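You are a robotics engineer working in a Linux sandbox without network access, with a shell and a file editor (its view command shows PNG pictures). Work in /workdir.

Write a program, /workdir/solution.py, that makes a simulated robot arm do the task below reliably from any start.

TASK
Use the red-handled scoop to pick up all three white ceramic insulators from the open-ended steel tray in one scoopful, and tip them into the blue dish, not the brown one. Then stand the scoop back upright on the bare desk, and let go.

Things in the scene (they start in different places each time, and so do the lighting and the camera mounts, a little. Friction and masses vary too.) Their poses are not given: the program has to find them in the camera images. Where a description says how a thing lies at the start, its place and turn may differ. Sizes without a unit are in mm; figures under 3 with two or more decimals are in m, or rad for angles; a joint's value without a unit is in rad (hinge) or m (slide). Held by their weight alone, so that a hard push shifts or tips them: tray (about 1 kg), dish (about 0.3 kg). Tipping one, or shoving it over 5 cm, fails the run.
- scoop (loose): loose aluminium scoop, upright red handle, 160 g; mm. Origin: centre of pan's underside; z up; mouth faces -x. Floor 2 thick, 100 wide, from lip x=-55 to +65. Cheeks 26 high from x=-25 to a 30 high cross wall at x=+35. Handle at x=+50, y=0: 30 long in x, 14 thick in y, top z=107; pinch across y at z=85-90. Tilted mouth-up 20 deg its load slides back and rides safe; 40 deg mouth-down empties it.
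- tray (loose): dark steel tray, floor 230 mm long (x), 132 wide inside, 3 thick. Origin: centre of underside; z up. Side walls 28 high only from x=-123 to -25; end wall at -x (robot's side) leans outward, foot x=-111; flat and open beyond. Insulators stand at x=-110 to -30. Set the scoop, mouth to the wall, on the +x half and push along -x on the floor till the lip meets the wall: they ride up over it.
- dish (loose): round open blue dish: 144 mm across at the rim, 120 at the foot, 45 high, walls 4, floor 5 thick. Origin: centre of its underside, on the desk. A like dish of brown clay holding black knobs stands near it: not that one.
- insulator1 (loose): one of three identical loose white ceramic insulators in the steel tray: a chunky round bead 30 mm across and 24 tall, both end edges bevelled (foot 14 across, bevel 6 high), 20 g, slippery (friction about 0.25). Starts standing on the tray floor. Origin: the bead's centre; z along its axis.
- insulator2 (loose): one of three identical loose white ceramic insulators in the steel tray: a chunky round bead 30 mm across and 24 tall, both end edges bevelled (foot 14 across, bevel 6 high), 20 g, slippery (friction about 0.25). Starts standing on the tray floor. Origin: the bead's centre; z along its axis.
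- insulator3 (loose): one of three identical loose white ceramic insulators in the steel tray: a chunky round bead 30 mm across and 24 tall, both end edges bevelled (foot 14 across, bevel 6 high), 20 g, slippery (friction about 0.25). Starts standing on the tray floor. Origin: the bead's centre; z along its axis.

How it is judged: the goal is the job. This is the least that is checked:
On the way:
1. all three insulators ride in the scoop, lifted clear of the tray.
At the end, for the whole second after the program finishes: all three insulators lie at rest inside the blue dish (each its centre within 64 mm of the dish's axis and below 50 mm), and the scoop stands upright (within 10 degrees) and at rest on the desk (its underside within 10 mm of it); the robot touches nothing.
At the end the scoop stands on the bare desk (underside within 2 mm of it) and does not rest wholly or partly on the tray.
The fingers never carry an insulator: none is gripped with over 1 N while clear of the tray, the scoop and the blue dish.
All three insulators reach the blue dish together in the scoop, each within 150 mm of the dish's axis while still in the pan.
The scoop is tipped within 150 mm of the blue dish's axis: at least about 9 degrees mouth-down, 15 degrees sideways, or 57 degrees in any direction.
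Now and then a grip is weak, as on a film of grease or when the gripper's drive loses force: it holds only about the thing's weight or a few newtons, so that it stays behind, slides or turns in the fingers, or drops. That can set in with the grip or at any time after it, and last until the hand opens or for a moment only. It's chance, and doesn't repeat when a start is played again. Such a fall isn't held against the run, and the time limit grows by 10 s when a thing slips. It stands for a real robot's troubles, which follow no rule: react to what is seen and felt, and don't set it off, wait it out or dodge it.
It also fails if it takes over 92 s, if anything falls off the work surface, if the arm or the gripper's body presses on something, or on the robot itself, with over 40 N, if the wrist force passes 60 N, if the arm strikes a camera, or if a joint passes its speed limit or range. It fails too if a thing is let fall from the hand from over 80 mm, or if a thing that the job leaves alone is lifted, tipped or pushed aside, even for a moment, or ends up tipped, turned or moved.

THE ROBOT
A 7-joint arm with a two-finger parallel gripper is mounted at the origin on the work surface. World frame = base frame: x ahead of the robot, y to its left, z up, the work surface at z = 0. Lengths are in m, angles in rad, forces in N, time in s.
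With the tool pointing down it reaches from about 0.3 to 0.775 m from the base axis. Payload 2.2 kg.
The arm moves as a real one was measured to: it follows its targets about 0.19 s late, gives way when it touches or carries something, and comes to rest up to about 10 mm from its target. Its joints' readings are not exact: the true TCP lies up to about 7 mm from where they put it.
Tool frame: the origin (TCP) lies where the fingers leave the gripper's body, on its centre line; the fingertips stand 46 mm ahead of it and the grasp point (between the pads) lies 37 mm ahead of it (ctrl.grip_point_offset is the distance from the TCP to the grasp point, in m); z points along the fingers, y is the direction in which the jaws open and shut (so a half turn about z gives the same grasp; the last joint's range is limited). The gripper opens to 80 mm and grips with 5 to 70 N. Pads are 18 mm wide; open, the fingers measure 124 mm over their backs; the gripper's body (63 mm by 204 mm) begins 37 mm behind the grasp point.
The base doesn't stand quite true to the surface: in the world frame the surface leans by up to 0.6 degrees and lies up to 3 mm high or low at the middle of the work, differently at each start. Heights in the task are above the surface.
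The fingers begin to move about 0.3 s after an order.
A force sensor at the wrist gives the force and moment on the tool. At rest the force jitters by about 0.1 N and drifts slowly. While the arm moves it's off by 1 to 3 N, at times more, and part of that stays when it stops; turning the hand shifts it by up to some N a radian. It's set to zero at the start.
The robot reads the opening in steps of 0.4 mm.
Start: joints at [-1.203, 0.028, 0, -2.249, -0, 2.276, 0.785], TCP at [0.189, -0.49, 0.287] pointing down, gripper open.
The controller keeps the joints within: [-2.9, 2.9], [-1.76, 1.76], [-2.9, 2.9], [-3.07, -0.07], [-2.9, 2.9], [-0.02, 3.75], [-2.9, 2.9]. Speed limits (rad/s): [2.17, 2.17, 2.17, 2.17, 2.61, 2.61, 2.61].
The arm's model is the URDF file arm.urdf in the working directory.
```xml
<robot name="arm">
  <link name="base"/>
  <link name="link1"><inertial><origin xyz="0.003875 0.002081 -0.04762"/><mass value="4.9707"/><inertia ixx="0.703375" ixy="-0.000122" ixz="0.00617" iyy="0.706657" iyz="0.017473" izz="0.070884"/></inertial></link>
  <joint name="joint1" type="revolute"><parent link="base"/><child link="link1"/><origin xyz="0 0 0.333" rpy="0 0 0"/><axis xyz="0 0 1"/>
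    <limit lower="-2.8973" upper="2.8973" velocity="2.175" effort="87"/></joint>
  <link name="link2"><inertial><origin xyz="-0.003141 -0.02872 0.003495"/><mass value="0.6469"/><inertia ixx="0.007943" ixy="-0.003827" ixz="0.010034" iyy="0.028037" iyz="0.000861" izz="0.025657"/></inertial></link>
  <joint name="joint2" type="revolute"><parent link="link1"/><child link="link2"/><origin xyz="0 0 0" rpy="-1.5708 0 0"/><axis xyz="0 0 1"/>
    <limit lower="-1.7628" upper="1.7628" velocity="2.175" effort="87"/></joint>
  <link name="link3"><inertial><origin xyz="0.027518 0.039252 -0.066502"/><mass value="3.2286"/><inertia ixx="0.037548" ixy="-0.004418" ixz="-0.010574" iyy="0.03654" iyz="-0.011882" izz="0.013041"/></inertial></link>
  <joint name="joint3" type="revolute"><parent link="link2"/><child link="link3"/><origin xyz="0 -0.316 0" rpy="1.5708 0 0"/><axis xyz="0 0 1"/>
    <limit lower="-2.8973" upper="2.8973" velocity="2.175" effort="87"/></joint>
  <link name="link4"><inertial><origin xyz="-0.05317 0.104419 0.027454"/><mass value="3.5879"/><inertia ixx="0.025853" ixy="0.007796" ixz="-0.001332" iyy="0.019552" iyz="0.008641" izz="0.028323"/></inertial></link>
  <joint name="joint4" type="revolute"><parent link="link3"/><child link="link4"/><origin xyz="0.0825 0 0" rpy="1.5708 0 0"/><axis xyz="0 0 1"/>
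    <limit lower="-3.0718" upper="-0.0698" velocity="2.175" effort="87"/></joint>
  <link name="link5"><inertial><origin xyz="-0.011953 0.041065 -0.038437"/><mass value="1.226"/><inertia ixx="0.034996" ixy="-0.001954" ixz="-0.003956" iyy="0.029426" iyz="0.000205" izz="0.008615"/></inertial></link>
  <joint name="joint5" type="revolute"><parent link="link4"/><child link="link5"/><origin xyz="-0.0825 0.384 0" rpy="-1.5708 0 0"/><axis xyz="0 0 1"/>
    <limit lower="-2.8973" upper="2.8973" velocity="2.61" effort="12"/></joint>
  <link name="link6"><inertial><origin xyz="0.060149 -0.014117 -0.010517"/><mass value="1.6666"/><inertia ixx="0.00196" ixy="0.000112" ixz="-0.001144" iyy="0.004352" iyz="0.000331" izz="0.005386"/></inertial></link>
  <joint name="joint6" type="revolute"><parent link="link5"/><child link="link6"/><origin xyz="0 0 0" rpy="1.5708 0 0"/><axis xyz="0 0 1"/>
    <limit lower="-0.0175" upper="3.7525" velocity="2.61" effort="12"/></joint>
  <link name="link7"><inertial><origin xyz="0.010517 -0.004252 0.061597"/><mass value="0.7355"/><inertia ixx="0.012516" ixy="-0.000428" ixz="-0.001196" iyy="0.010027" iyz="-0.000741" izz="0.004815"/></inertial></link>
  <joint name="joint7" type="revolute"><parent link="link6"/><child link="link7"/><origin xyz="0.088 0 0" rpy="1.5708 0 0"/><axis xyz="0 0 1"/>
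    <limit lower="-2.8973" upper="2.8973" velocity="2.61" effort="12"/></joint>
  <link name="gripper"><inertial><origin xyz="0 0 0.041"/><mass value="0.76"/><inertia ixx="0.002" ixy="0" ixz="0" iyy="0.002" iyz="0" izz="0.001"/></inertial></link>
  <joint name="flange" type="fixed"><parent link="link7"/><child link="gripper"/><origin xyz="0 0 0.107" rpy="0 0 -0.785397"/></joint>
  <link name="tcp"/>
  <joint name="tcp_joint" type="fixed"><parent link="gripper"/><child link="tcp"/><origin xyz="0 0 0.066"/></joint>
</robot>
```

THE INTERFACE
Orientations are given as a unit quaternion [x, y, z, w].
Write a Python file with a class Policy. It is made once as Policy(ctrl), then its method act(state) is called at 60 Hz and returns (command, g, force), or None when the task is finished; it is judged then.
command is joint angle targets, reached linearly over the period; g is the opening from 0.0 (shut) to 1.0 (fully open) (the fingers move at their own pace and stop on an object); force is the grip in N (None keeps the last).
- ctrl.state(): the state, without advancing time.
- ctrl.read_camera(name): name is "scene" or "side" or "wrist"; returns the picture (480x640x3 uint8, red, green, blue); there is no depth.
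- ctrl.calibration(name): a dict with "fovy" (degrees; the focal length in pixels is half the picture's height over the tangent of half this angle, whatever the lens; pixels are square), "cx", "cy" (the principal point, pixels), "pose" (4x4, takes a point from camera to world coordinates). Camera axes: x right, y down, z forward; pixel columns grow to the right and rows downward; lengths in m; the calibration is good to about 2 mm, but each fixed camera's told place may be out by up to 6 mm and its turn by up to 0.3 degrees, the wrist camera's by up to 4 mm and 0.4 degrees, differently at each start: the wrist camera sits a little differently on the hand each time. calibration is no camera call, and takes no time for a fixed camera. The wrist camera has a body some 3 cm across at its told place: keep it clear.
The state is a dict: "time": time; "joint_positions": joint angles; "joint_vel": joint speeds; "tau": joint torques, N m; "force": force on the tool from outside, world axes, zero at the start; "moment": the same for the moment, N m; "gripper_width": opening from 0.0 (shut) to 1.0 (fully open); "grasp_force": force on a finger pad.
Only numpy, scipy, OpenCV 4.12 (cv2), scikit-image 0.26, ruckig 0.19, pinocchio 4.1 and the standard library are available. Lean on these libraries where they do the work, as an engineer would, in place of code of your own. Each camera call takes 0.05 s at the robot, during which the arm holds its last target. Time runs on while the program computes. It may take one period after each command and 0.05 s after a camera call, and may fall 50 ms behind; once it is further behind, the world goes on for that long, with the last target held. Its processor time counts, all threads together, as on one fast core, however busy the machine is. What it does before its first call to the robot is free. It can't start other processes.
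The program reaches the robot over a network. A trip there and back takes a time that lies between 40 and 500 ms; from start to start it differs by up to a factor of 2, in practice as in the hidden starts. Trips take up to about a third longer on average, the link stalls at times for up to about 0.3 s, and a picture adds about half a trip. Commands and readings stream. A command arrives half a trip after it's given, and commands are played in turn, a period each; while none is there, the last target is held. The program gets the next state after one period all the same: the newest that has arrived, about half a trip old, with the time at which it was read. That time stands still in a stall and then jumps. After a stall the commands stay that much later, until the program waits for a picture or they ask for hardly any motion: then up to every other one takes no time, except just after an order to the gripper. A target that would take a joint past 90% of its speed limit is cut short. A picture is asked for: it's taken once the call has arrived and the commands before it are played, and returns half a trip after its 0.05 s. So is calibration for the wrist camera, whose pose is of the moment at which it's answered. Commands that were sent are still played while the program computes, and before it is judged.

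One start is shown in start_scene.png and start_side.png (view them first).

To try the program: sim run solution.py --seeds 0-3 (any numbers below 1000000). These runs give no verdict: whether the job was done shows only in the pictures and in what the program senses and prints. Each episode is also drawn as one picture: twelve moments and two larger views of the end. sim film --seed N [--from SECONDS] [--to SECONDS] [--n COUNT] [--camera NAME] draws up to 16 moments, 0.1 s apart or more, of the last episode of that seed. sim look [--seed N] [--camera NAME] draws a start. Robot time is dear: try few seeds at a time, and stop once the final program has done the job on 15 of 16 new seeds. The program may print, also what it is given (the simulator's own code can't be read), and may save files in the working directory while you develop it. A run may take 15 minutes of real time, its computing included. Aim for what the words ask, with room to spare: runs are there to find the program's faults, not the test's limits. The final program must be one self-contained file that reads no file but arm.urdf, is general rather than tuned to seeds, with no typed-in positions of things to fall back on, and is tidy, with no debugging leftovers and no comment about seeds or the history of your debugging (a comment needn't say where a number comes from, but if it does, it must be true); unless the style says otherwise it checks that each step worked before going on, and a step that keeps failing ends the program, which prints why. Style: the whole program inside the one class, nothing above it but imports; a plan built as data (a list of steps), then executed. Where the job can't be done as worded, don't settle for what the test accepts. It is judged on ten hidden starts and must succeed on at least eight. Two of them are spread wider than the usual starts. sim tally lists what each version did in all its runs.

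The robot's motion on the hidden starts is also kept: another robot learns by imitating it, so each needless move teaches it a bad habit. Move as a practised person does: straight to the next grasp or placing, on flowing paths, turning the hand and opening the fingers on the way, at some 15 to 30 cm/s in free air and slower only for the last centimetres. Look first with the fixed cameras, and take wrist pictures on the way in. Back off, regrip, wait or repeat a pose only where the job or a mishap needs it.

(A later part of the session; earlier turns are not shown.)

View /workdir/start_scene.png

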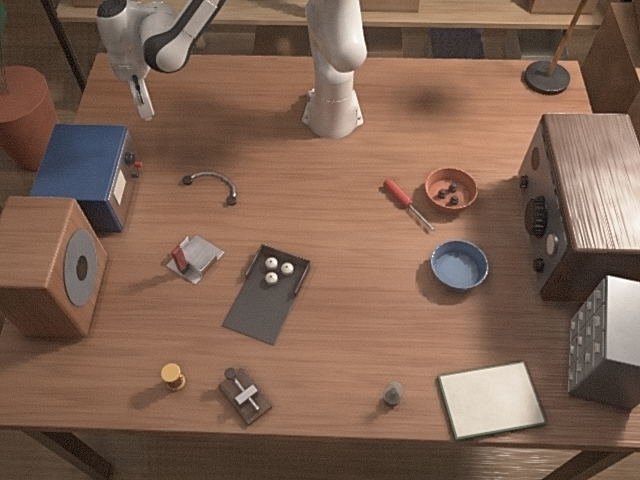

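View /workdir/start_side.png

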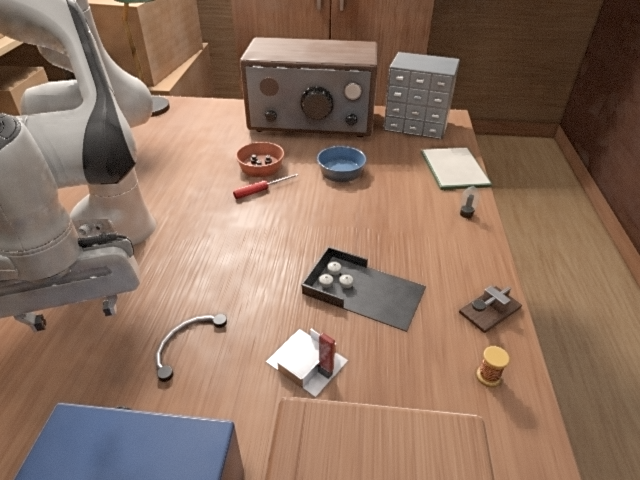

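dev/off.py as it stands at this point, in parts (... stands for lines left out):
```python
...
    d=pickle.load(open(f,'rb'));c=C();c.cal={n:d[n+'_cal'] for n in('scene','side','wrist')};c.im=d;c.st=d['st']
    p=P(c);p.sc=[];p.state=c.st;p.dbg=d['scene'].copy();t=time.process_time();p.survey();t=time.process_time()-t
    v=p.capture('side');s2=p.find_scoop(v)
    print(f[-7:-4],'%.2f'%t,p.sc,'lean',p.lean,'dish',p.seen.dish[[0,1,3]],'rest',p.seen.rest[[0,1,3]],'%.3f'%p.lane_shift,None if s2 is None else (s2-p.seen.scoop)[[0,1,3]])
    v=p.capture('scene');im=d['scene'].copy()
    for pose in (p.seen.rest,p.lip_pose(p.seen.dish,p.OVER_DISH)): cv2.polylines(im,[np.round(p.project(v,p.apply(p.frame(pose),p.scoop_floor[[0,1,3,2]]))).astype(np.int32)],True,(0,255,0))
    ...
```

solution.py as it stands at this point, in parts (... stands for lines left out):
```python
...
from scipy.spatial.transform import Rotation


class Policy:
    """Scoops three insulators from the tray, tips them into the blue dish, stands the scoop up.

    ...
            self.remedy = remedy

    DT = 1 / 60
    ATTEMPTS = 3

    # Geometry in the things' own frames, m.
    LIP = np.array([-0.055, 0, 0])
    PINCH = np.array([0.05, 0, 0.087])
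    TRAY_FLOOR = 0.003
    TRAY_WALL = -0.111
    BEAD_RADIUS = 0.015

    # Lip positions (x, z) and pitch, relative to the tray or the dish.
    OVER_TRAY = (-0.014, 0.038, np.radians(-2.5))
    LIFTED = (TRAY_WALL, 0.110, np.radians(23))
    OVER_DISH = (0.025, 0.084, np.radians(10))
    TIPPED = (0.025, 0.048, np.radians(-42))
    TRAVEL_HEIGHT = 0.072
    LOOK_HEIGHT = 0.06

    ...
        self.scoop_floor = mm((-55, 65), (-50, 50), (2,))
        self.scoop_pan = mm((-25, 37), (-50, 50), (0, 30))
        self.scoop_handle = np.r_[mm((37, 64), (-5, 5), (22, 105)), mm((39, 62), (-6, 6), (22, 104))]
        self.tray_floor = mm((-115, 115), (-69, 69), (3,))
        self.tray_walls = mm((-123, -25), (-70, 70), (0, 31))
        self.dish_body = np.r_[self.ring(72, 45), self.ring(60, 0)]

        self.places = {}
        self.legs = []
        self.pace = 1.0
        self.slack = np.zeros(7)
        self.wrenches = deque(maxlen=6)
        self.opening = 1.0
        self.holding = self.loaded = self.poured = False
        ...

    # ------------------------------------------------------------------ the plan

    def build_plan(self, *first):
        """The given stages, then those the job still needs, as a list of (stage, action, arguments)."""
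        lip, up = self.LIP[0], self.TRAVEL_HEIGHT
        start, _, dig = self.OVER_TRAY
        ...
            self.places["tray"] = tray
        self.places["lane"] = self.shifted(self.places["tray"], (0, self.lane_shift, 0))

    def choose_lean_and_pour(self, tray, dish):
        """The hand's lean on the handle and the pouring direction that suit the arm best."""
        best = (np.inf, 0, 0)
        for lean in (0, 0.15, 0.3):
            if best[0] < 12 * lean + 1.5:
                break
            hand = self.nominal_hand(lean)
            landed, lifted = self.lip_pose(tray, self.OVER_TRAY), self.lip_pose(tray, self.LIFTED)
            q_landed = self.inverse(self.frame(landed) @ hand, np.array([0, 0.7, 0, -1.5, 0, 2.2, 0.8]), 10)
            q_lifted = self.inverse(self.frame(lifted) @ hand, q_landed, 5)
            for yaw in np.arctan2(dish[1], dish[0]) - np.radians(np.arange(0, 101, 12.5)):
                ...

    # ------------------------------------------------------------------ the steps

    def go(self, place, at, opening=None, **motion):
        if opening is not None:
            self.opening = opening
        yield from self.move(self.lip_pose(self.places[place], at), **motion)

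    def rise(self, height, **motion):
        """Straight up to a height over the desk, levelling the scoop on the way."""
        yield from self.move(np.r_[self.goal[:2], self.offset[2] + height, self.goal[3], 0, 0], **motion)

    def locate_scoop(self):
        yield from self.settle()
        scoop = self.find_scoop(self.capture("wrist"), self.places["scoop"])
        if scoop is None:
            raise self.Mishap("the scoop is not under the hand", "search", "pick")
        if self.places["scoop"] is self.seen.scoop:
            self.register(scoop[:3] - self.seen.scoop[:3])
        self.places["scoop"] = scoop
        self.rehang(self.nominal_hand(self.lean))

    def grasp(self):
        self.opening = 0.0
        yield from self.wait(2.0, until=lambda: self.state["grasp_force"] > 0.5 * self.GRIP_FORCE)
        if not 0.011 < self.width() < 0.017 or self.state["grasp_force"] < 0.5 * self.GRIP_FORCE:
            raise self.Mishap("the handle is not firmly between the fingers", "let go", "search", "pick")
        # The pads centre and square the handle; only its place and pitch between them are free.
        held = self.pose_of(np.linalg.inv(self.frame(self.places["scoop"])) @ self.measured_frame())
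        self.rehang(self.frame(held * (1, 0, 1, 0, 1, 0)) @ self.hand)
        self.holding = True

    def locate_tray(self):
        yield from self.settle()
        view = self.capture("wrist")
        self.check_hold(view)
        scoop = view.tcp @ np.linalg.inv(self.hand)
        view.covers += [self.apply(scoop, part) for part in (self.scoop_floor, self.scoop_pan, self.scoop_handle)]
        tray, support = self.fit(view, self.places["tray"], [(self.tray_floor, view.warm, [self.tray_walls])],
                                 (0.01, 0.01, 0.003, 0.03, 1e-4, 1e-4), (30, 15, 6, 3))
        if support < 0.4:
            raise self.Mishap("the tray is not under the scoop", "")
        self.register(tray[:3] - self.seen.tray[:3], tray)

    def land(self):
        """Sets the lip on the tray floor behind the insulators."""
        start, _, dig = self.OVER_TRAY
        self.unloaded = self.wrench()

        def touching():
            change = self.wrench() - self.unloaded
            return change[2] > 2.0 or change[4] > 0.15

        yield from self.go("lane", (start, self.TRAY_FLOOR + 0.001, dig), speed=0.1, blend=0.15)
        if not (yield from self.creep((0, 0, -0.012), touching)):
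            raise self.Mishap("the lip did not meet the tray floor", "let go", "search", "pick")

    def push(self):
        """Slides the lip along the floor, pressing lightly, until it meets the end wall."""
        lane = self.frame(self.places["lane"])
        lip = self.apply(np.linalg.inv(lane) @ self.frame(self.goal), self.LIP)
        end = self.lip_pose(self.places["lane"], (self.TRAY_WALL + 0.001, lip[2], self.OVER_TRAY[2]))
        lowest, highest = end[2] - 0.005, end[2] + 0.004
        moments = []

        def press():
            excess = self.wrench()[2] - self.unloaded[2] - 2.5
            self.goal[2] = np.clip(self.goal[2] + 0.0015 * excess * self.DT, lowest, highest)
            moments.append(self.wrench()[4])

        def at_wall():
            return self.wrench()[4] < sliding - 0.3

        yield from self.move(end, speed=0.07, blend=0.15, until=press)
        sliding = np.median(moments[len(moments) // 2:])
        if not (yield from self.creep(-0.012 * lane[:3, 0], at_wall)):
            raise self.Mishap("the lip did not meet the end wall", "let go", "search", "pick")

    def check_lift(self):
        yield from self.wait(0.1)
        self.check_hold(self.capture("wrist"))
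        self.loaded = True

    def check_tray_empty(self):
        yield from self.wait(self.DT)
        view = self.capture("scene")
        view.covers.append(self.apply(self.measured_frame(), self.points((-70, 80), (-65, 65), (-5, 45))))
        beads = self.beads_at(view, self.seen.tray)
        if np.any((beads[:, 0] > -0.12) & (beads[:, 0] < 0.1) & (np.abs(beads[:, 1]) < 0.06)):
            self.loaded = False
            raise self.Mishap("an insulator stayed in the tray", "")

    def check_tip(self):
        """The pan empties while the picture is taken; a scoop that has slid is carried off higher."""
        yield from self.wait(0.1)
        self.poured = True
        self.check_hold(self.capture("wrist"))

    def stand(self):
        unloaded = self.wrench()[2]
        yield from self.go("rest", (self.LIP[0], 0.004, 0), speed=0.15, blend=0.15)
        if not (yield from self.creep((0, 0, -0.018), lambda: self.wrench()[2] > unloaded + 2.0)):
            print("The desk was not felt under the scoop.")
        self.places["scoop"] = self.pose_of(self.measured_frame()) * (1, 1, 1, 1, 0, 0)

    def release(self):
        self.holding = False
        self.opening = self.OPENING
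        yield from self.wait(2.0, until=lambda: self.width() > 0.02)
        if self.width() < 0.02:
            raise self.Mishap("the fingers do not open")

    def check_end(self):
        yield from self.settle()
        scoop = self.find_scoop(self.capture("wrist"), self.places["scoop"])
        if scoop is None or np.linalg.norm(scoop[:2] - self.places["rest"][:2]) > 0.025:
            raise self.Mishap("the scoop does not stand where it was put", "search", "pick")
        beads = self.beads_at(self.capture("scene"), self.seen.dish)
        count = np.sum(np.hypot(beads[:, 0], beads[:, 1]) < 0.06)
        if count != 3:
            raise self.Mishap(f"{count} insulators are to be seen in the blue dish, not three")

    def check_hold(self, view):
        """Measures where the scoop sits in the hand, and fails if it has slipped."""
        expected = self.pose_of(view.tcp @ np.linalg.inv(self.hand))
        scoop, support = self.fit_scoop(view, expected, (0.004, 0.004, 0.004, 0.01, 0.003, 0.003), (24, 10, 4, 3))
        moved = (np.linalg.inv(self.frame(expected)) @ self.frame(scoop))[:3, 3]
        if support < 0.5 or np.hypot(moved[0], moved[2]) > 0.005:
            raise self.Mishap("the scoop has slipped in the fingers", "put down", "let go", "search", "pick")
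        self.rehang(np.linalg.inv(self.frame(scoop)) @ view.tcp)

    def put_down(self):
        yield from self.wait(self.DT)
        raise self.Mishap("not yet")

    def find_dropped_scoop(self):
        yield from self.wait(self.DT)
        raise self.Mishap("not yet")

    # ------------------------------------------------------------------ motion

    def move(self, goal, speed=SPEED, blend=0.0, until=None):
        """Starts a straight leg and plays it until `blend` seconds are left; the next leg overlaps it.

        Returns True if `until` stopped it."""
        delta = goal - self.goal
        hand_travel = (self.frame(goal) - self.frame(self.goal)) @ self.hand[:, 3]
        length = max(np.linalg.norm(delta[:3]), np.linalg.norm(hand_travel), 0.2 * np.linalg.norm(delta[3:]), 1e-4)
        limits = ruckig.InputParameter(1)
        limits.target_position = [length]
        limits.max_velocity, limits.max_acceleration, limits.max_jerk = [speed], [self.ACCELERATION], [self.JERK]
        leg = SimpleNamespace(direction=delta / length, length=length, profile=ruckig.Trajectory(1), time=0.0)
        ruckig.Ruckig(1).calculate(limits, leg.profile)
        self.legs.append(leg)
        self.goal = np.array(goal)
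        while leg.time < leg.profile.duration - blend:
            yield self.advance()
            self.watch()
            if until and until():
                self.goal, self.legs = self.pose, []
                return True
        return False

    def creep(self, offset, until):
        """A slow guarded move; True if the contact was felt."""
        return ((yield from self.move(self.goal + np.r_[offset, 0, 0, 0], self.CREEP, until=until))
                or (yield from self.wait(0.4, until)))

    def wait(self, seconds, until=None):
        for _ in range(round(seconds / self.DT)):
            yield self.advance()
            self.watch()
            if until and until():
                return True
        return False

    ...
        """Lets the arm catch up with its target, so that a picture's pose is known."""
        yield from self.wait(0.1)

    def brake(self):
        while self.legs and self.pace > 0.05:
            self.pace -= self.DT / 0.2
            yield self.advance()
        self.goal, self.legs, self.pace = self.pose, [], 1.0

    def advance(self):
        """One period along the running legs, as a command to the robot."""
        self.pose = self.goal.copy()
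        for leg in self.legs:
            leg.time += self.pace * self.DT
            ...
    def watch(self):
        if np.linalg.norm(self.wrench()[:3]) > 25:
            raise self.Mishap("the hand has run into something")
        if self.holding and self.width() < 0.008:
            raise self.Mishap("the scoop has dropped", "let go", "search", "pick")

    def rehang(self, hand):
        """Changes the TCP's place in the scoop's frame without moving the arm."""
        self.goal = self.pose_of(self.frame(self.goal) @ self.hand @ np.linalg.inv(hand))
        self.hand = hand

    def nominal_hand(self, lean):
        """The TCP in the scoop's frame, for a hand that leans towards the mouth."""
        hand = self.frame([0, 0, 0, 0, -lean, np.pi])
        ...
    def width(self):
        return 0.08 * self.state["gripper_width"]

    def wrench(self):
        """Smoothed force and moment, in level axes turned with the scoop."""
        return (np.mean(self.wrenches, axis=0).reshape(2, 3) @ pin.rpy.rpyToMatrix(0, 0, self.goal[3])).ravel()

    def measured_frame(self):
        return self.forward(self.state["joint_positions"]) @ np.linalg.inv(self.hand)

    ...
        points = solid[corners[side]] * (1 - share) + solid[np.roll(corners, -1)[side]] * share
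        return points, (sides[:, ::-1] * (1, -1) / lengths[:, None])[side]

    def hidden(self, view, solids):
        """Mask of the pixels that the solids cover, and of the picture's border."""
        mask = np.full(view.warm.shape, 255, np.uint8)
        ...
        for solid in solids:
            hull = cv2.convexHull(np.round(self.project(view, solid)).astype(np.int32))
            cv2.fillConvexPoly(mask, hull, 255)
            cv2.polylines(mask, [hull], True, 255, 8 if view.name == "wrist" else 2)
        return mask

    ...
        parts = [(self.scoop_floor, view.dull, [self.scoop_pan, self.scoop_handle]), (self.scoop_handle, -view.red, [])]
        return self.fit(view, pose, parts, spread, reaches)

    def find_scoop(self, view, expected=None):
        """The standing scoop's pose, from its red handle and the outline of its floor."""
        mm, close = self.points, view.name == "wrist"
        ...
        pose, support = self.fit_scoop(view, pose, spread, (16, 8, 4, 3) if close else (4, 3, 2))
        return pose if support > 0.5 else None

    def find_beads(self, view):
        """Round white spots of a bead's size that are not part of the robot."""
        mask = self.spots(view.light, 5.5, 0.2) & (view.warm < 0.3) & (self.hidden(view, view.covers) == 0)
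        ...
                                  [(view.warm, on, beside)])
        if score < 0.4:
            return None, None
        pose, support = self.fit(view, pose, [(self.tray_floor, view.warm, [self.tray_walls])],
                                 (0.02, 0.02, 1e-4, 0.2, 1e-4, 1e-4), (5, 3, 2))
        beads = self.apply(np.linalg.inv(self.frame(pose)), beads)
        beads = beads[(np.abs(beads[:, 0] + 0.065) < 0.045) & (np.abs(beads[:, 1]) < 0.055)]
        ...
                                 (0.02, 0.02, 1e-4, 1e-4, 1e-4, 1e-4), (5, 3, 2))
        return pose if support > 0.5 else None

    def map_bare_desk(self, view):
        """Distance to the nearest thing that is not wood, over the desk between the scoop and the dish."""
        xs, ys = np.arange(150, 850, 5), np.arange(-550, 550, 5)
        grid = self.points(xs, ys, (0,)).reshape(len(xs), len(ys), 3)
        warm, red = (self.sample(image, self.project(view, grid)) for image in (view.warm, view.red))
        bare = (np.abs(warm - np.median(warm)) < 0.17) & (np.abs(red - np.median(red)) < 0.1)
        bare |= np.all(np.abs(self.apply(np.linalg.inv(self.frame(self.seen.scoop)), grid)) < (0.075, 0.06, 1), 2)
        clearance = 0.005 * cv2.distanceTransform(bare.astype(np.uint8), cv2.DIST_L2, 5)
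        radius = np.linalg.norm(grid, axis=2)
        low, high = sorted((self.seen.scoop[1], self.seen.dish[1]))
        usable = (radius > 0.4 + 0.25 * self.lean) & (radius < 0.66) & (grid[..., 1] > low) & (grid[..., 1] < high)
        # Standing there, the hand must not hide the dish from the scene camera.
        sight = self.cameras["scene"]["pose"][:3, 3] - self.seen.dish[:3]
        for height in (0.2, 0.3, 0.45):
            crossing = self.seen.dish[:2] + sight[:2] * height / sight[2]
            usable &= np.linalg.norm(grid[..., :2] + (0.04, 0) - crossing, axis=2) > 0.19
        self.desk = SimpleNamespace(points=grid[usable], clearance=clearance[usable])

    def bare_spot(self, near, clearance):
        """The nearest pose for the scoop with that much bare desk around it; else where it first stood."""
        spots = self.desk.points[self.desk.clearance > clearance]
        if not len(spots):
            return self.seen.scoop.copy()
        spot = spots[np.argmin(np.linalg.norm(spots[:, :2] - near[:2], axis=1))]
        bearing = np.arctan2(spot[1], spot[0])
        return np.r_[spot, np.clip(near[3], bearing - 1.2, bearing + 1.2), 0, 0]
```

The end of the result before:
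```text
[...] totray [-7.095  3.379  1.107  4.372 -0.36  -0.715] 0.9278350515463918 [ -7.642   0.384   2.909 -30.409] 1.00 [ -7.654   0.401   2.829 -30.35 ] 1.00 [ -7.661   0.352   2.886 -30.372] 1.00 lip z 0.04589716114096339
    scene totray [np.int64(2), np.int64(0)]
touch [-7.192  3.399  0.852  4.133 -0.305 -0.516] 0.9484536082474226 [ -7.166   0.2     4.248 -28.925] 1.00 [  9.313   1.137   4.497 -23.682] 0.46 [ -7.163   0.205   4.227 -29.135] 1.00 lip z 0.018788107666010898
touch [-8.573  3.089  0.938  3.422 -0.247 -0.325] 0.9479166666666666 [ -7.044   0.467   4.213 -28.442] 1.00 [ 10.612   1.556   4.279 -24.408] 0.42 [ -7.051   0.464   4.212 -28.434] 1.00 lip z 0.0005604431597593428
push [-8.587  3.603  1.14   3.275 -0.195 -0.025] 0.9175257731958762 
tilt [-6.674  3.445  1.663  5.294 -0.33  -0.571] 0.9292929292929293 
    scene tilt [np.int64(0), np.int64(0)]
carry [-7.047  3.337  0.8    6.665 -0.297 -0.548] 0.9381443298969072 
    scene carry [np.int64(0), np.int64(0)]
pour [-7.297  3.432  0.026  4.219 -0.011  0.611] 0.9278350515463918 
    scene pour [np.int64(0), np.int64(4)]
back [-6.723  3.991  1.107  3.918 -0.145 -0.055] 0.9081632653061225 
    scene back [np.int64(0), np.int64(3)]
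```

```bash
cd /workdir; python - <<'E'
s=open('solution.py').read()
def between(a,b,new):
    global s
    i=s.index(a);j=s.index(b,i);s=s[:i]+new+s[j:]
def rep(a,b):
    global s
    assert a in s,a
    s=s.replace(a,b)
rep("mm((-115, 115), (-69, 69), (3,))","mm((-115, 115), (-70, 70), (3,))")
rep("deque(maxlen=6)","deque(maxlen=45)")
rep('''    ATTEMPTS = 3
''','''    ATTEMPTS = 3
    JOB = ("pick", "scoop", "pour", "stand", "confirm")
    REGRIP = ("let go", "search", "resume")
''')
between("    # Lip positions","    TRAVEL_HEIGHT",'''    # The lip's x and z, and the pitch, relative to the place named.
    OVER_LANE = (0, 0.038, np.radians(-2.5))
    LIFTED = (0, 0.110, np.radians(23))
    OVER_DISH = (0.025, 0.084, np.radians(10))
    TIPPED = (0.025, 0.048, np.radians(-42))
''')
rep("self.places = {}","self.places = {}\n        self.registered = set()")
between("    def build_plan","    def choose_lean",'''    def build_plan(self, names):
        """The named stages as one list of steps (stage, action, arguments)."""
        lip, up, dig = self.LIP[0], self.TRAVEL_HEIGHT, self.OVER_LANE[2]
        stages = {
            "pick": [
                (self.go, dict(place="scoop", at=(lip, self.LOOK_HEIGHT, 0), opening=self.OPENING)),
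                (self.locate_scoop, {}),
                (self.go, dict(place="scoop", at=(lip, 0, 0), speed=0.15, blend=0.35)),
                (self.grasp, {}),
            ],
            "scoop": [
                (self.rise, dict(height=up, blend=0.4)),
                (self.go, dict(place="lane", at=(0, up, dig), blend=0.45)),
                (self.go, dict(place="lane", at=self.OVER_LANE)),
                (self.locate_tray, {}),
                (self.land, {}),
                (self.push, {}),
                (self.go, dict(place="wall", at=self.LIFTED, speed=0.13)),
                (self.check_lift, {}),
            ],
            "pour": [
                (self.go, dict(place="dish", at=self.OVER_DISH, speed=0.24)),
                (self.check_tray_empty, {}),
                (self.tip, {}),
            ],
            "stand": [
                (self.rise, dict(height=up, blend=0.55)),
                (self.go, dict(place="rest", at=(lip, up, 0), blend=0.4)),
                (self.lower, dict(place="rest", speed=0.15)),
                (self.release, {}),
                (self.rise, dict(height=self.LOOK_HEIGHT)),
            ],
            "confirm": [(self.check_end, {})],
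            # The stages below are used only after a mishap.
            "put down": [(self.carry_to_refuge, {}), (self.lower, dict(place="refuge", speed=0.05))],
            "let go": [(self.release, {}), (self.rise, dict(height=self.LOOK_HEIGHT + 0.02))],
            "search": [(self.search_scoop, {})],
            "lift": [
                (self.go, dict(place="scoop", at=(lip, *self.LIFTED[1:]), speed=0.13)),
                (self.check_lift, {}),
            ],
        }
        if names[-1] == "resume":
            unfinished = ("pick", "lift", *self.JOB[2:]) if self.loaded else self.JOB
            names = names[:-1] + (("confirm",) if self.poured else unfinished)
        return [(name, *step) for name in names for step in stages[name]]

    def execute(self):
        failures = Counter()
        try:
            self.survey()
        except self.Mishap as mishap:
            print(f"Stopped: {mishap}.")
            return
        plan = deque(self.build_plan(self.JOB))
        while plan:
            self.stage, action, arguments = plan.popleft()
            try:
                yield from action(**arguments)
            except self.Mishap as mishap:
                yield from self.brake()
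                failures[self.stage] += 1
                if not mishap.remedy or failures[self.stage] > self.ATTEMPTS:
                    print(f"Stopped in stage '{self.stage}': {mishap}.")
                    return
                print(f"Stage '{self.stage}': {mishap}; recovering.")
                plan = deque(self.build_plan(mishap.remedy))
        print("Done: three insulators are in the blue dish and the scoop stands on the desk.")

    def survey(self):
        """Finds everything with the scene camera, and chooses how to hold and where to pour."""
        self.cameras = {name: self.ctrl.calibration(name) for name in ("scene", "side", "wrist")}
        self.q = np.array(self.state["joint_positions"])
        self.mount = np.linalg.inv(self.forward(self.q)) @ self.cameras["wrist"]["pose"]
        view = self.capture("scene")
        scoop, dish = self.find_scoop(view), self.find_dish(view)
        tray, beads = self.find_tray(view)
        for name, pose in (("scoop", scoop), ("tray with three insulators", tray), ("blue dish", dish)):
            if pose is None:
                raise self.Mishap(f"the {name} is not to be seen")
        self.seen = dict(scoop=scoop, tray=tray, dish=dish)
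        self.places.update(scoop=scoop, tray=tray)

        # The hindmost insulator wedges the other two apart: centre the lane on the row they form.
        middle = beads[np.argmax(beads[:, 0]), 1]
        row = np.r_[beads[:, 1], middle - 2 * self.BEAD_RADIUS, middle + 2 * self.BEAD_RADIUS]
        self.lay_lane(beads[:, 0].max(), np.clip((row.min() + row.max()) / 2, -0.007, 0.007))

        self.lean, dish[3] = self.choose_lean_and_pour(tray, dish)
        self.map_bare_desk(view)
        self.seen["rest"] = self.bare_spot(dish, self.desk.unhiding)
        self.offset = np.zeros(6)
        self.hand = self.nominal_hand(self.lean)
        self.goal = self.pose_of(self.forward(self.q) @ np.linalg.inv(self.hand))

    def register(self, name, pose):
        """Takes over a pose measured with the wrist camera.

        The first one of each thing also tells how the scene camera's places lie for the arm."""
        if name not in self.registered:
            self.registered.add(name)
            self.offset = np.r_[pose[:3] - self.seen[name][:3], 0, 0, 0]
            self.places.update({other: seen + self.offset for other, seen in self.seen.items()})
        self.places[name] = pose
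        self.lay_lane(*self.lane)

    def lay_lane(self, last_bead, shift):
        """The two ends of the lip's run along the tray."""
        self.lane = last_bead, shift
        self.places["lane"] = self.shifted(self.places["tray"], (last_bead + self.BEAD_RADIUS + 0.014, shift, 0))
        self.places["wall"] = self.shifted(self.places["tray"], (self.TRAY_WALL, shift, 0))

''')
rep('''        for lean in (0, 0.15, 0.3):''','''        landed = self.lip_pose(self.places["lane"], self.OVER_LANE)
        lifted = self.lip_pose(self.places["wall"], self.LIFTED)
        for lean in (0, 0.15, 0.3):''')
rep('''            landed, lifted = self.lip_pose(tray, self.OVER_TRAY), self.lip_pose(tray, self.LIFTED)
''','')
between("    def locate_scoop","    # ------------------------------------------------------------------ motion",'''    def locate_scoop(self):
        yield from self.settle()
        scoop = self.find_scoop(self.capture("wrist"), self.places["scoop"][2], leaning=bool(self.registered))
        if scoop is None:
            raise self.Mishap("the scoop is not under the hand", "search", "resume")
        self.register("scoop", scoop)
        self.rehang(self.nominal_hand(self.lean))

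    def grasp(self):
        self.opening = 0.0
        yield from self.wait(1.8, until=self.grip_is_firm)
        if not (self.grip_is_firm() and 0.011 < self.width() < 0.017):
            raise self.Mishap("the handle is not firmly between the fingers", *self.REGRIP)
        # The pads centre and square the handle; only its place and pitch between them are free.
        held = self.pose_of(np.linalg.inv(self.frame(self.places["scoop"])) @ self.measured_frame())
        self.rehang(self.frame(held * (1, 0, 1, 0, 1, 0)) @ self.hand)
        self.holding = True

    def locate_tray(self):
        yield from self.settle()
        view = self.capture("wrist")
        self.check_hold(view)
        scoop = view.tcp @ np.linalg.inv(self.hand)
        view.covers += [self.apply(scoop, part) for part in (self.scoop_floor, self.scoop_pan, self.scoop_handle)]
        fits = [self.fit_tray(view, self.shifted(self.places["tray"], (x, 0, 0)),
                              (0.01, 0.01, 0.003, 0.03, 1e-4, 1e-4), (28, 12, 5, 3)) for x in (0, -0.012)]
        tray, support = max(fits, key=lambda fit: fit[1])
        if support < 0.6:
            raise self.Mishap("the tray is not under the scoop", *self.JOB[1:])
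        self.register("tray", tray)

    def land(self):
        """Sets the lip on the tray floor behind the insulators."""
        self.unloaded = self.wrench()

        def touching():
            change = self.wrench() - self.unloaded
            return change[2] > 2.0 or change[4] > 0.15

        yield from self.go("lane", (0, self.TRAY_FLOOR + 0.001, self.OVER_LANE[2]), speed=0.1, blend=0.15)
        if not (yield from self.creep((0, 0, -0.012), touching)):
            raise self.Mishap("the lip did not meet the tray floor", *self.REGRIP)

    def push(self):
        """Slides the lip along the floor, pressing lightly, until it meets the end wall."""
        end = self.lip_pose(self.places["wall"], (0.001, 0, self.OVER_LANE[2]))
        end[2] = self.goal[2]
        moments = []

        def press():
            excess = self.wrench()[2] - self.unloaded[2] - 2.5
            self.goal[2] = np.clip(self.goal[2] + 0.0015 * excess * self.DT, end[2] - 0.005, end[2] + 0.004)
            moments.append(self.wrench()[4])

        yield from self.move(end, speed=0.07, blend=0.15, until=press)
        sliding = np.median(moments[len(moments) // 2:])
        onwards = -0.012 * self.frame(self.places["wall"])[:3, 0]
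        if not (yield from self.creep(onwards, lambda: self.wrench()[4] < sliding - 0.3)):
            raise self.Mishap("the lip did not meet the end wall", *self.REGRIP)

    def check_lift(self):
        yield from self.settle()
        self.check_hold(self.capture("wrist"))
        self.loaded = True

    def check_tray_empty(self):
        yield from self.wait(self.DT)
        view = self.capture("scene")
        view.covers.append(self.apply(self.measured_frame(), self.points((-70, 80), (-65, 65), (-5, 45))))
        beads = self.beads_at(view, self.seen["tray"])
        beads = beads[(beads[:, 0] > -0.115) & (beads[:, 0] < 0.08) & (np.abs(beads[:, 1]) < 0.06)]
        if len(beads):
            self.loaded = False
            self.lay_lane(max(self.lane[0], beads[:, 0].max()), np.clip(beads[:, 1].mean(), -0.011, 0.011))
            raise self.Mishap("an insulator is still in the tray", *self.JOB[1:])

    def tip(self):
        """Tips the scoop over the dish; the pan empties while the hold is checked."""
        self.stage = "tip"
        yield from self.go("dish", self.TIPPED, speed=0.15)
        yield from self.settle()
        self.poured = True
        self.check_hold(self.capture("wrist"))

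    def lower(self, place, speed):
        """Lowers the scoop until the surface bears it."""
        def borne(excess):
            return self.wrench()[2] > unloaded + excess

        unloaded = self.wrench(45)[2]
        if not (yield from self.go(place, (self.LIP[0], 0.004, 0), speed=speed, blend=0.15, until=lambda: borne(4))):
            unloaded = self.wrench(45)[2]
            if not (yield from self.creep((0, 0, -0.018), lambda: borne(2))):
                raise self.Mishap("the scoop did not come to bear on the surface", *self.REGRIP)
        self.places["scoop"] = self.places[place]

    def release(self):
        self.holding = False
        self.opening = self.OPENING
        if not (yield from self.wait(2.0, until=lambda: self.width() > 0.02)):
            raise self.Mishap("the fingers do not open")

    def check_end(self):
        yield from self.settle()
        scoop = self.places["scoop"]
        if self.stands_free(scoop):
            scoop = self.find_scoop(self.capture("wrist"), scoop[2]) if self.is_below(scoop) else scoop
            if scoop is None:
                raise self.Mishap("the scoop is not where it was put", "search", "resume")
        if not self.stands_free(scoop):
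            self.places["scoop"] = scoop
            raise self.Mishap("the scoop does not stand on the bare desk", "pick", "stand", "confirm")
        beads = self.beads_at(self.capture("scene"), self.seen["dish"])
        count = np.sum(np.hypot(beads[:, 0], beads[:, 1]) < 0.06)
        if count != 3:
            raise self.Mishap(f"{count} insulators are to be seen in the blue dish, not three")

    def is_below(self, scoop):
        return np.linalg.norm(scoop[:2] - self.goal[:2]) < 0.03

    def stands_free(self, scoop):
        """Whether the scoop is upright with nothing but bare desk under its floor."""
        outline = self.apply(self.frame(scoop - self.offset), self.points((-55, 5, 65), (-50, 0, 50), (0,)))
        nearest = np.linalg.norm(self.desk.points[:, None, :2] - outline[:, :2], axis=2).argmin(0)
        return np.abs(scoop[4:]).max() < 0.1 and self.desk.clearance[nearest].min() > 0

    def check_hold(self, view):
        """Measures where the scoop sits in the hand, and fails if it has slipped."""
        expected = self.pose_of(view.tcp @ np.linalg.inv(self.hand))
        scoop, support = self.fit_scoop(view, expected, (0.004, 0.004, 0.004, 0.01, 0.003, 0.003), (24, 10, 4, 3))
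        moved = (np.linalg.inv(self.frame(expected)) @ self.frame(scoop))[:3, 3]
        if support < 0.5 or np.hypot(moved[0], moved[2]) > 0.005:
            raise self.Mishap("the scoop has slipped in the fingers", "put down", *self.REGRIP)
        self.rehang(np.linalg.inv(self.frame(scoop)) @ view.tcp)

    def carry_to_refuge(self):
        """Brings a slipping scoop over the nearest flat place: the tray's open half or the bare desk."""
        lane = self.shifted(self.places["lane"], (-self.LIP[0], 0, self.TRAY_FLOOR))
        if not self.loaded and np.linalg.norm(lane[:2] - self.goal[:2]) < 0.12:
            self.places["refuge"], height = lane, self.goal[2]
        else:
            spot = self.places["rest"] if self.poured else self.bare_spot(self.goal - self.offset) + self.offset
            self.places["refuge"], height = spot, spot[2] + self.TRAVEL_HEIGHT + 0.025
        pitch = max(self.goal[4], 0)
        yield from self.move(np.r_[self.goal[:2], height, self.goal[3], pitch, 0], blend=0.3)
        yield from self.move(np.r_[self.places["refuge"][:2], height, self.places["refuge"][3], pitch, 0], blend=0.2)

    def search_scoop(self):
        """Looks for a scoop that has left the hand with every camera, then again from higher up."""
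        for height in (None, 0.2):
            if height:
                yield from self.rise(height)
            yield from self.settle()
            for name in ("wrist", "side", "scene"):
                close = name == "wrist"
                scoop = self.find_scoop(self.capture(name), self.offset[2] if close else 0, leaning=True)
                if scoop is not None:
                    self.places["scoop"] = scoop if close else scoop + self.offset
                    return
        raise self.Mishap("the scoop is not to be seen standing anywhere")

''')
rep('''    def go(self, place, at, opening=None, **motion):
        if opening is not None:
            self.opening = opening
        yield from self.move(self.lip_pose(self.places[place], at), **motion)''','''    def go(self, place, at, opening=None, **motion):
        if opening is not None:
            self.opening = opening
        return (yield from self.move(self.lip_pose(self.places[place], at), **motion))''')
between("    def brake","    def advance",'''    def brake(self):
        while self.legs:
            self.pace -= self.DT / 0.2
            yield self.advance()
            if self.pace < 0.1:
                self.goal, self.legs = self.pose, []
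        self.pace = 1.0

''')
between("        if self.holding and self.width() < 0.008","    def rehang",'''        if self.holding and self.width() < 0.008:
            raise self.Mishap("the scoop has dropped", *self.REGRIP)
        if self.holding and not self.grip_is_firm() and self.stage not in ("tip", "stand", "put down"):
            raise self.Mishap("the grip has weakened", "put down", *self.REGRIP)

    def grip_is_firm(self):
        return self.state["grasp_force"] > 0.4 * self.GRIP_FORCE

''')
between("    def wrench","    def measured_frame",'''    def wrench(self, samples=5):
        """Median of the latest force and moment readings, in level axes turned with the scoop."""
        wrench = np.median(list(self.wrenches)[-samples:], axis=0)
        return (wrench.reshape(2, 3) @ pin.rpy.rpyToMatrix(0, 0, self.goal[3])).ravel()

''')
between("    def find_scoop","    def find_beads",'''    def fit_tray(self, view, pose, spread, reaches):
        return self.fit(view, pose, [(self.tray_floor, view.warm, [self.tray_walls])], spread, reaches)

    def find_scoop(self, view, desk=0.0, leaning=False):
        """The scoop's pose, from its red handle and the outline of its floor.

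        It is taken to stand flat at height `desk`, unless it may be `leaning` and that fits far better."""
        mm, close = self.points, view.name == "wrist"
        redness = view.red - np.median(view.red[::8, ::8]) - 0.12
        anchor = np.array([0.05, 0, 0.08 if close else 0.065])
        across, along = (-42, -25, 25, 42), (-46, -38, 46, 56)
        cues = [(view.dull, np.r_[mm((-49, 59), across, (2,)), mm(along, (-44, 44), (2,))],
                 np.r_[mm((-61, 71), across, (2,)), mm(along, (-56, 56), (2,))]),
                (-redness, mm((40, 60), (0,), (35, 55, 75, 100)), None)]

        def attempt(heights, tilts, free):
            seeds = np.concatenate([self.blobs(view, redness > 0.12, desk + anchor[2] + z, 300 if close else 12)
                                    for z in heights])
            turns = np.radians(1000 * mm(range(-180, 180, 6), tilts, tilts))
            pose, score = self.search(view, seeds, anchor, turns, (-8, -4, 0, 4, 8), cues)
            if score < 1.0:
                return None, 0
            spread = (0.01, 0.01, 0.004 if close else 1e-4, 0.1, free, free)
            return self.fit_scoop(view, pose, spread, (16, 8, 4, 3) if close else (4, 3, 2))

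        pose, support = attempt((0,), (0,), 1e-4)
        if leaning and support < 0.75:
            other, better = attempt((0.01, 0.03, 0.05), (-20, 0, 20), 0.15)
            if better > support + 0.15:
                pose, support = other, better
        return pose if support > 0.55 else None

''')
rep('''self.fit(view, pose, [(self.tray_floor, view.warm, [self.tray_walls])],
                                 (0.02, 0.02, 1e-4, 0.2, 1e-4, 1e-4), (5, 3, 2))''','self.fit_tray(view, pose, (0.02, 0.02, 1e-4, 0.2, 1e-4, 1e-4), (5, 3, 2))')
i=s.index("    def map_bare_desk");s=s[:i]+'''    def map_bare_desk(self, view):
        """Maps the distance to the nearest thing that is not wood, and where the scoop may be stood."""
        scoop, dish = self.seen["scoop"], self.seen["dish"]
        xs, ys = np.arange(150, 850, 5), np.arange(-550, 550, 5)
        grid = self.points(xs, ys, (0,))
        pixels = self.project(view, grid).reshape(len(xs), len(ys), 2)
        warm, red = self.sample(view.warm, pixels), self.sample(view.red, pixels)
        bare = (np.abs(warm - np.median(warm)) < 0.17) & (np.abs(red - np.median(red)) < 0.1)
        bare |= self.sample(self.hidden(view, [self.apply(self.frame(scoop), part) for part in (
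            self.scoop_floor, self.scoop_pan, self.scoop_handle)], 4), pixels) > 0
        clearance = 0.005 * cv2.distanceTransform(bare.astype(np.uint8), cv2.DIST_L2, 5).ravel()
        radius = np.linalg.norm(grid, axis=1)
        usable = ((clearance > 0.105) & (radius > 0.4 + 0.25 * self.lean) & (radius < 0.66)
                  & ((grid[:, 1] - scoop[1]) * (grid[:, 1] - dish[1]) < 0))
        # At the last look the hand must not hide the dish from the scene camera.
        sight = self.cameras["scene"]["pose"][:3, 3] - dish[:3]
        unhiding = np.all([np.linalg.norm(grid[:, :2] + (0.04, 0) - dish[:2] - sight[:2] * z / sight[2], axis=1) > 0.19
                           for z in (0.2, 0.3, 0.45)], axis=0)
        self.desk = SimpleNamespace(points=grid, clearance=clearance, usable=usable, unhiding=unhiding)

    def bare_spot(self, near, allowed=True):
        """The nearest pose for the scoop with bare desk all round; failing that, where it first stood."""
        spots = self.desk.points[self.desk.usable & allowed]
        if not len(spots):
            return self.seen["scoop"].copy()
        spot = spots[np.argmin(np.linalg.norm(spots[:, :2] - near[:2], axis=1))]
        bearing = np.arctan2(spot[1], spot[0])
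        return np.r_[spot, np.clip(near[3], bearing - 1.2, bearing + 1.2), 0, 0]
'''
rep("def hidden(self, view, solids):","def hidden(self, view, solids, rim=2):")
rep('8 if view.name == "wrist" else 2)','4 * rim if view.name == "wrist" else rim)')
open('solution.py','w').write(s)
E
cat > dev/mk.py <<'E'
import sys
src=open('solution.py').read().replace('class Policy:','class Base:')
src+='''

import pickle,os,time,uuid
FAULT=%s
class Policy(Base):
    def __init__(s,c):
        super().__init__(c);s.log=[];s.pics=[];s.tag='';s.notes=[];s.t0=None;s.stage='';s.fault=None
        np.set_printoptions(precision=4,suppress=True,linewidth=200)
    def act(s,st):
        try: r=super().act(st)
        except Exception:
            import traceback;traceback.print_exc(file=__import__('sys').stdout);r=None
        if r is None:
            n='logs/r_%%s.pkl'%%uuid.uuid4().hex[:4];print(n,'lean',getattr(s,'lean',0),' | '.join(s.notes))
            pickle.dump((s.log,s.pics,dict(cal=s.cameras,X=s.mount,seen=getattr(s,'seen',None),places=s.places,lag=17)),open(n,'wb'))
            return r
        s.log.append(dict(st,tag=s.stage+':'+s.tag,ref=s.pose.copy(),q=s.q,cmd=r[0],now=s.pose_of(s.measured_frame())))
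        return s.inject(r,st) if FAULT else r
    def inject(s,r,st):
        if s.fault is None: s.fault=FAULT[int(abs(s.seen['scoop'][0])*1e6)%%len(FAULT)] if isinstance(FAULT,list) else FAULT;s.notes.append('FAULT %%s'%%(s.fault,))
        tag,delay,kind,dur=s.fault
        if s.t0 is None and s.log[-1]['tag']==tag: s.t0=st['time']+delay
        if s.t0 is not None and s.t0<=st['time']<s.t0+dur and r[1]==0:
            s.weak=True
            return (r[0],0.0,5.0) if kind!='drop' else (r[0],0.22,5.0)
        if r[1]>0 and s.t0 is not None and st['time']>s.t0: s.t0=-99
        return r
    def grip_is_firm(s):
        return True if s.fault and s.fault[2]=='grease' and s.holding else super().grip_is_firm()
    def build_plan(s,n):
        def wrap(a,k):
            def f(**k):
                s.tag=a.__name__+(' '+k['place'] if 'place' in k else '');return a(**k)
            return f
        return [(n,wrap(a,k),k) for n,a,k in super().build_plan(n)]
    def capture(s,name):
        c=s.ctrl;keep={}
        class W:
            def __getattr__(w,k): return getattr(c,k)
            def read_camera(w,n): keep['im']=c.read_camera(n);return keep['im']
        s.ctrl=W();v=super().capture(name);s.ctrl=c
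        s.pics.append(dict(name=name,im=keep['im'],tag=s.stage+':'+s.tag,t=s.state['time'],st=s.state,hand=getattr(s,'hand',None),fits=[]))
        return v
    def fit(s,view,pose,parts,*a):
        r=super().fit(view,pose,parts,*a);s.pics[-1]['fits'].append((r[0],[p[0] for p in parts]))
        if view.name=='wrist': s.notes.append('%%s%%d %%s %%.2f'%%(s.tag[:10],len(parts),np.round(1000*s.pose_of(np.linalg.inv(s.frame(pose))@s.frame(r[0]))[:4]).astype(int),r[1]))
        return r
'''%(sys.argv[2] if len(sys.argv)>2 else None)
open(sys.argv[1],'w').write(src)
E
sed -i "s/p.seen.dish/p.seen['dish']/g; s/p.seen.rest/p.seen['rest']/g; s/p.seen.scoop/p.seen['scoop']/g; s/p.lane_shift/p.lane[1]/" dev/off.py; python dev/off.py | cut -c1-160| head -8; python dev/mk.py dev/run.py; time sim run dev/run.py --seeds 2-4
```

```text
000 0.21 [1.76, '1.00', 1.89, '1.00', 0.92, '1.00', 1.43, '0.72'] lean 0 dish [ 0.325  0.365 -0.03 ] rest [ 0.4  -0.05 -0.03] 0.004 [ 0.001 -0.003 -0.003]
001 0.40 [1.93, '1.00', 1.94, '1.00', 0.98, '1.00', 1.66, '1.00'] lean 0 dish [ 0.547  0.306 -0.581] rest [ 0.41   0.065 -0.581] 0.003 [ 0.009 -0.005 -0.036]
002 0.72 [1.91, '1.00', 1.94, '1.00', 0.95, '1.00', 1.53, '0.90'] lean 0 dish [0.356 0.293 0.034] rest [ 0.37  -0.16   0.034] 0.002 [-0.001 -0.001 -0.014]
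003 0.38 [1.75, '1.00', 1.95, '1.00', 0.97, '1.00', 1.75, '1.00'] lean 0 dish [ 0.379  0.331 -0.154] rest [ 0.385  0.115 -0.154] -0.004 [-0.009 -0.006  0.003]
004 0.51 [1.82, '1.00', 1.86, '1.00', 0.92, '1.00', 1.68, '1.00'] lean 0 dish [ 0.565  0.396 -0.697] rest [ 0.57   0.16  -0.697] 0.007 [ 0.01   0.001 -0.032]
005 0.38 [1.88, '1.00', 1.96, '1.00', 0.95, '1.00', 1.54, '1.00'] lean 0 dish [0.368 0.312 0.049] rest [0.39  0.095 0.049] 0.001 [-0.003  0.005  0.004]
006 0.23 [1.76, '1.00', 1.71, '1.00', 0.94, '1.00', 1.89, '1.00'] lean 0 dish [ 0.507  0.367 -0.683] rest [ 0.425  0.205 -0.683] -0.007 [-0.002  0.009 -0.015]
007 0.51 [1.82, '1.00', 1.67, '1.00', 0.93, '1.00', 1.28, '1.00'] lean 0 dish [ 0.38   0.376 -0.092] rest [ 0.4   -0.06  -0.092] 0.007 [ 0.002 -0.002  0.009]
seed 2: ran (28.97 s, 0.15 s of it while the program computed)
  peaks (forces smoothed over 0.04 s; joint_speed as a share of its limit): {'wrist_N': 19.19, 'joint_speed': 0.78}
  printed:
    Stage 'scoop': the scoop has slipped in the fingers; recovering.
    Stopped in stage 'confirm': 2 insulators are to be seen in the blue dish, not three.
    logs/r_e73c.pkl lean 0 locate_sco2 [ 1  1  4 20] 0.95 | locate_tra2 [ 7  0  0 -3] 0.58 | search_sco2 [  6   4   3 -18] 0.97 | locate_sco2 [ 2 -3  5 87] 0.83 | locate_tra2 [0 1 0 2] 0.91 | locate_tra1 [ 12   3   3 -31] 1.00 | locate_tra1 [  0   3   3 -21] 0.47 | check_lift2 [-1  0 -1  1] 0.93 | tip2 [-1  0 -1  4] 0.96 | check_end2 [-3  3 -4 29] 0.96
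seed 3: ran (60.39 s, 0.23 s of it while the program computed)
  peaks (forces smoothed over 0.04 s; joint_speed as a share of its limit): {'wrist_N': 16.9, 'joint_speed': 0.88}
  printed:
    Stage 'pour': an insulator is still in the tray; recovering.
    Stage 'scoop': the lip did not meet the end wall; recovering.
    Stage 'scoop': the lip did not meet the end wall; recovering.
    Stage 'scoop': the lip did not meet the end wall; recovering.
    Stopped in stage 'confirm': 1 insulators are to be seen in the blue dish, not three.
    logs/r_526c.pkl lean 0 locate_sco2 [  3   6   4 -77] 1.00 | locate_tra2 [  5   1   0 -16] 0.72 | locate_tra1 [ 13   2   1 -29] 1.00 | locate_tra1 [  0   2   1 -17] 0.48 | check_lift2 [  0   1   0 -16] 0.85 | locate_tra2 [  0   1   0 -12] 0.89 | locate_tra1 [  0   7   1 -24] 0.99 | locate_tra1 [ 12   7   1 -25] 0.99 | search_sco2 [ 2  0 -1 56] 0.91 | locate_sco2 [ 1 -1  3 60] 0.81 | locate_tra2 [-1  1  0  4] 1.00 | locate_tra1 [ 0 -1  0  0] 1.00 | locate_tra1 [12 -1  0  0] 1.00 | search_sco2 [ -1   8  -2 -61] 0.90 | locate_sco2 [ -1   6   3 -53] 0.95 | locate_tra2 [ 2  0  0 13] 1.00 | locate_tra1 [0 1 0 1] 1.00 | locate_tra1 [12  1  0  1] 1.00 | search_sco2 [  0   9  -1 -68] 0.93 | locate_sco2 [  1  -8   3 143] 0.95 | locate_tra2 [-1  1  0 13] 1.00 | locate_tra1 [ 0  0  0 -2] 1.00 | locate_tra1 [12  0  0 -1] 1.00 | check_lift2 [0 0 0 6] 0.92 | tip2 [  0   1  -1 -10] 0.98 | check_end2 [ -1   0  -5 -72] 0.88
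seed 4: ran (37.16 s, 0.3 s of it while the program computed)
  peaks (forces smoothed over 0.04 s; joint_speed as a share of its limit): {'wrist_N': 9.69, 'joint_speed': 0.51}
  printed:
    Stage 'scoop': the grip has weakened; recovering.
    Stage 'put down': the scoop has dropped; recovering.
    Stage 'scoop': the lip did not meet the end wall; recovering.
    Stage 'scoop': the lip did not meet the end wall; recovering.
    Stopped in stage 'scoop': the lip did not meet the end wall.
    logs/r_7b36.pkl lean 0 locate_sco2 [   5   11    4 -170] 0.96 | search_sco2 [  -1    6   -2 -124] 0.93 | locate_sco2 [  1   7   3 -25] 0.99 | locate_tra2 [ 0  1 -1  8] 0.98 | locate_tra1 [  6  -2   4 -26] 1.00 | locate_tra1 [  0  -5   0 -15] 0.22 | search_sco2 [ -1   8  -2 -70] 0.64 | search_sco2 [  -6    6    2 -147] 0.41 | locate_sco2 [   5   10    3 -176] 0.70 | locate_sco2 [-7 -7 -5 39] 0.60 | locate_tra2 [ 1  0 -1 14] 0.96 | locate_tra1 [ 0  0 -1  3] 1.00 | locate_tra1 [12  0 -1  3] 1.00 | search_sco2 [  0   9  -2 -82] 0.71 | search_sco2 [ -2   4   0 -80] 0.67 | locate_sco2 [  10   10    4 -181] 0.73 | locate_sco2 [  0   7  -1 -72] 0.76 | locate_tra2 [-1  0 -1 13] 0.94 | locate_tra1 [ 0  0  0 -1] 1.00 | locate_tra1 [12  0  0 -1] 1.00
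seed 2 drawn, picture: /workdir/pics/film_28_2.png
seed 3 drawn, picture: /workdir/pics/film_28_3.png
seed 4 drawn, picture: /workdir/pics/film_28_4.png
3 run

real	4m2.862s
user	0m0.066s
sys	0m0.017s
```

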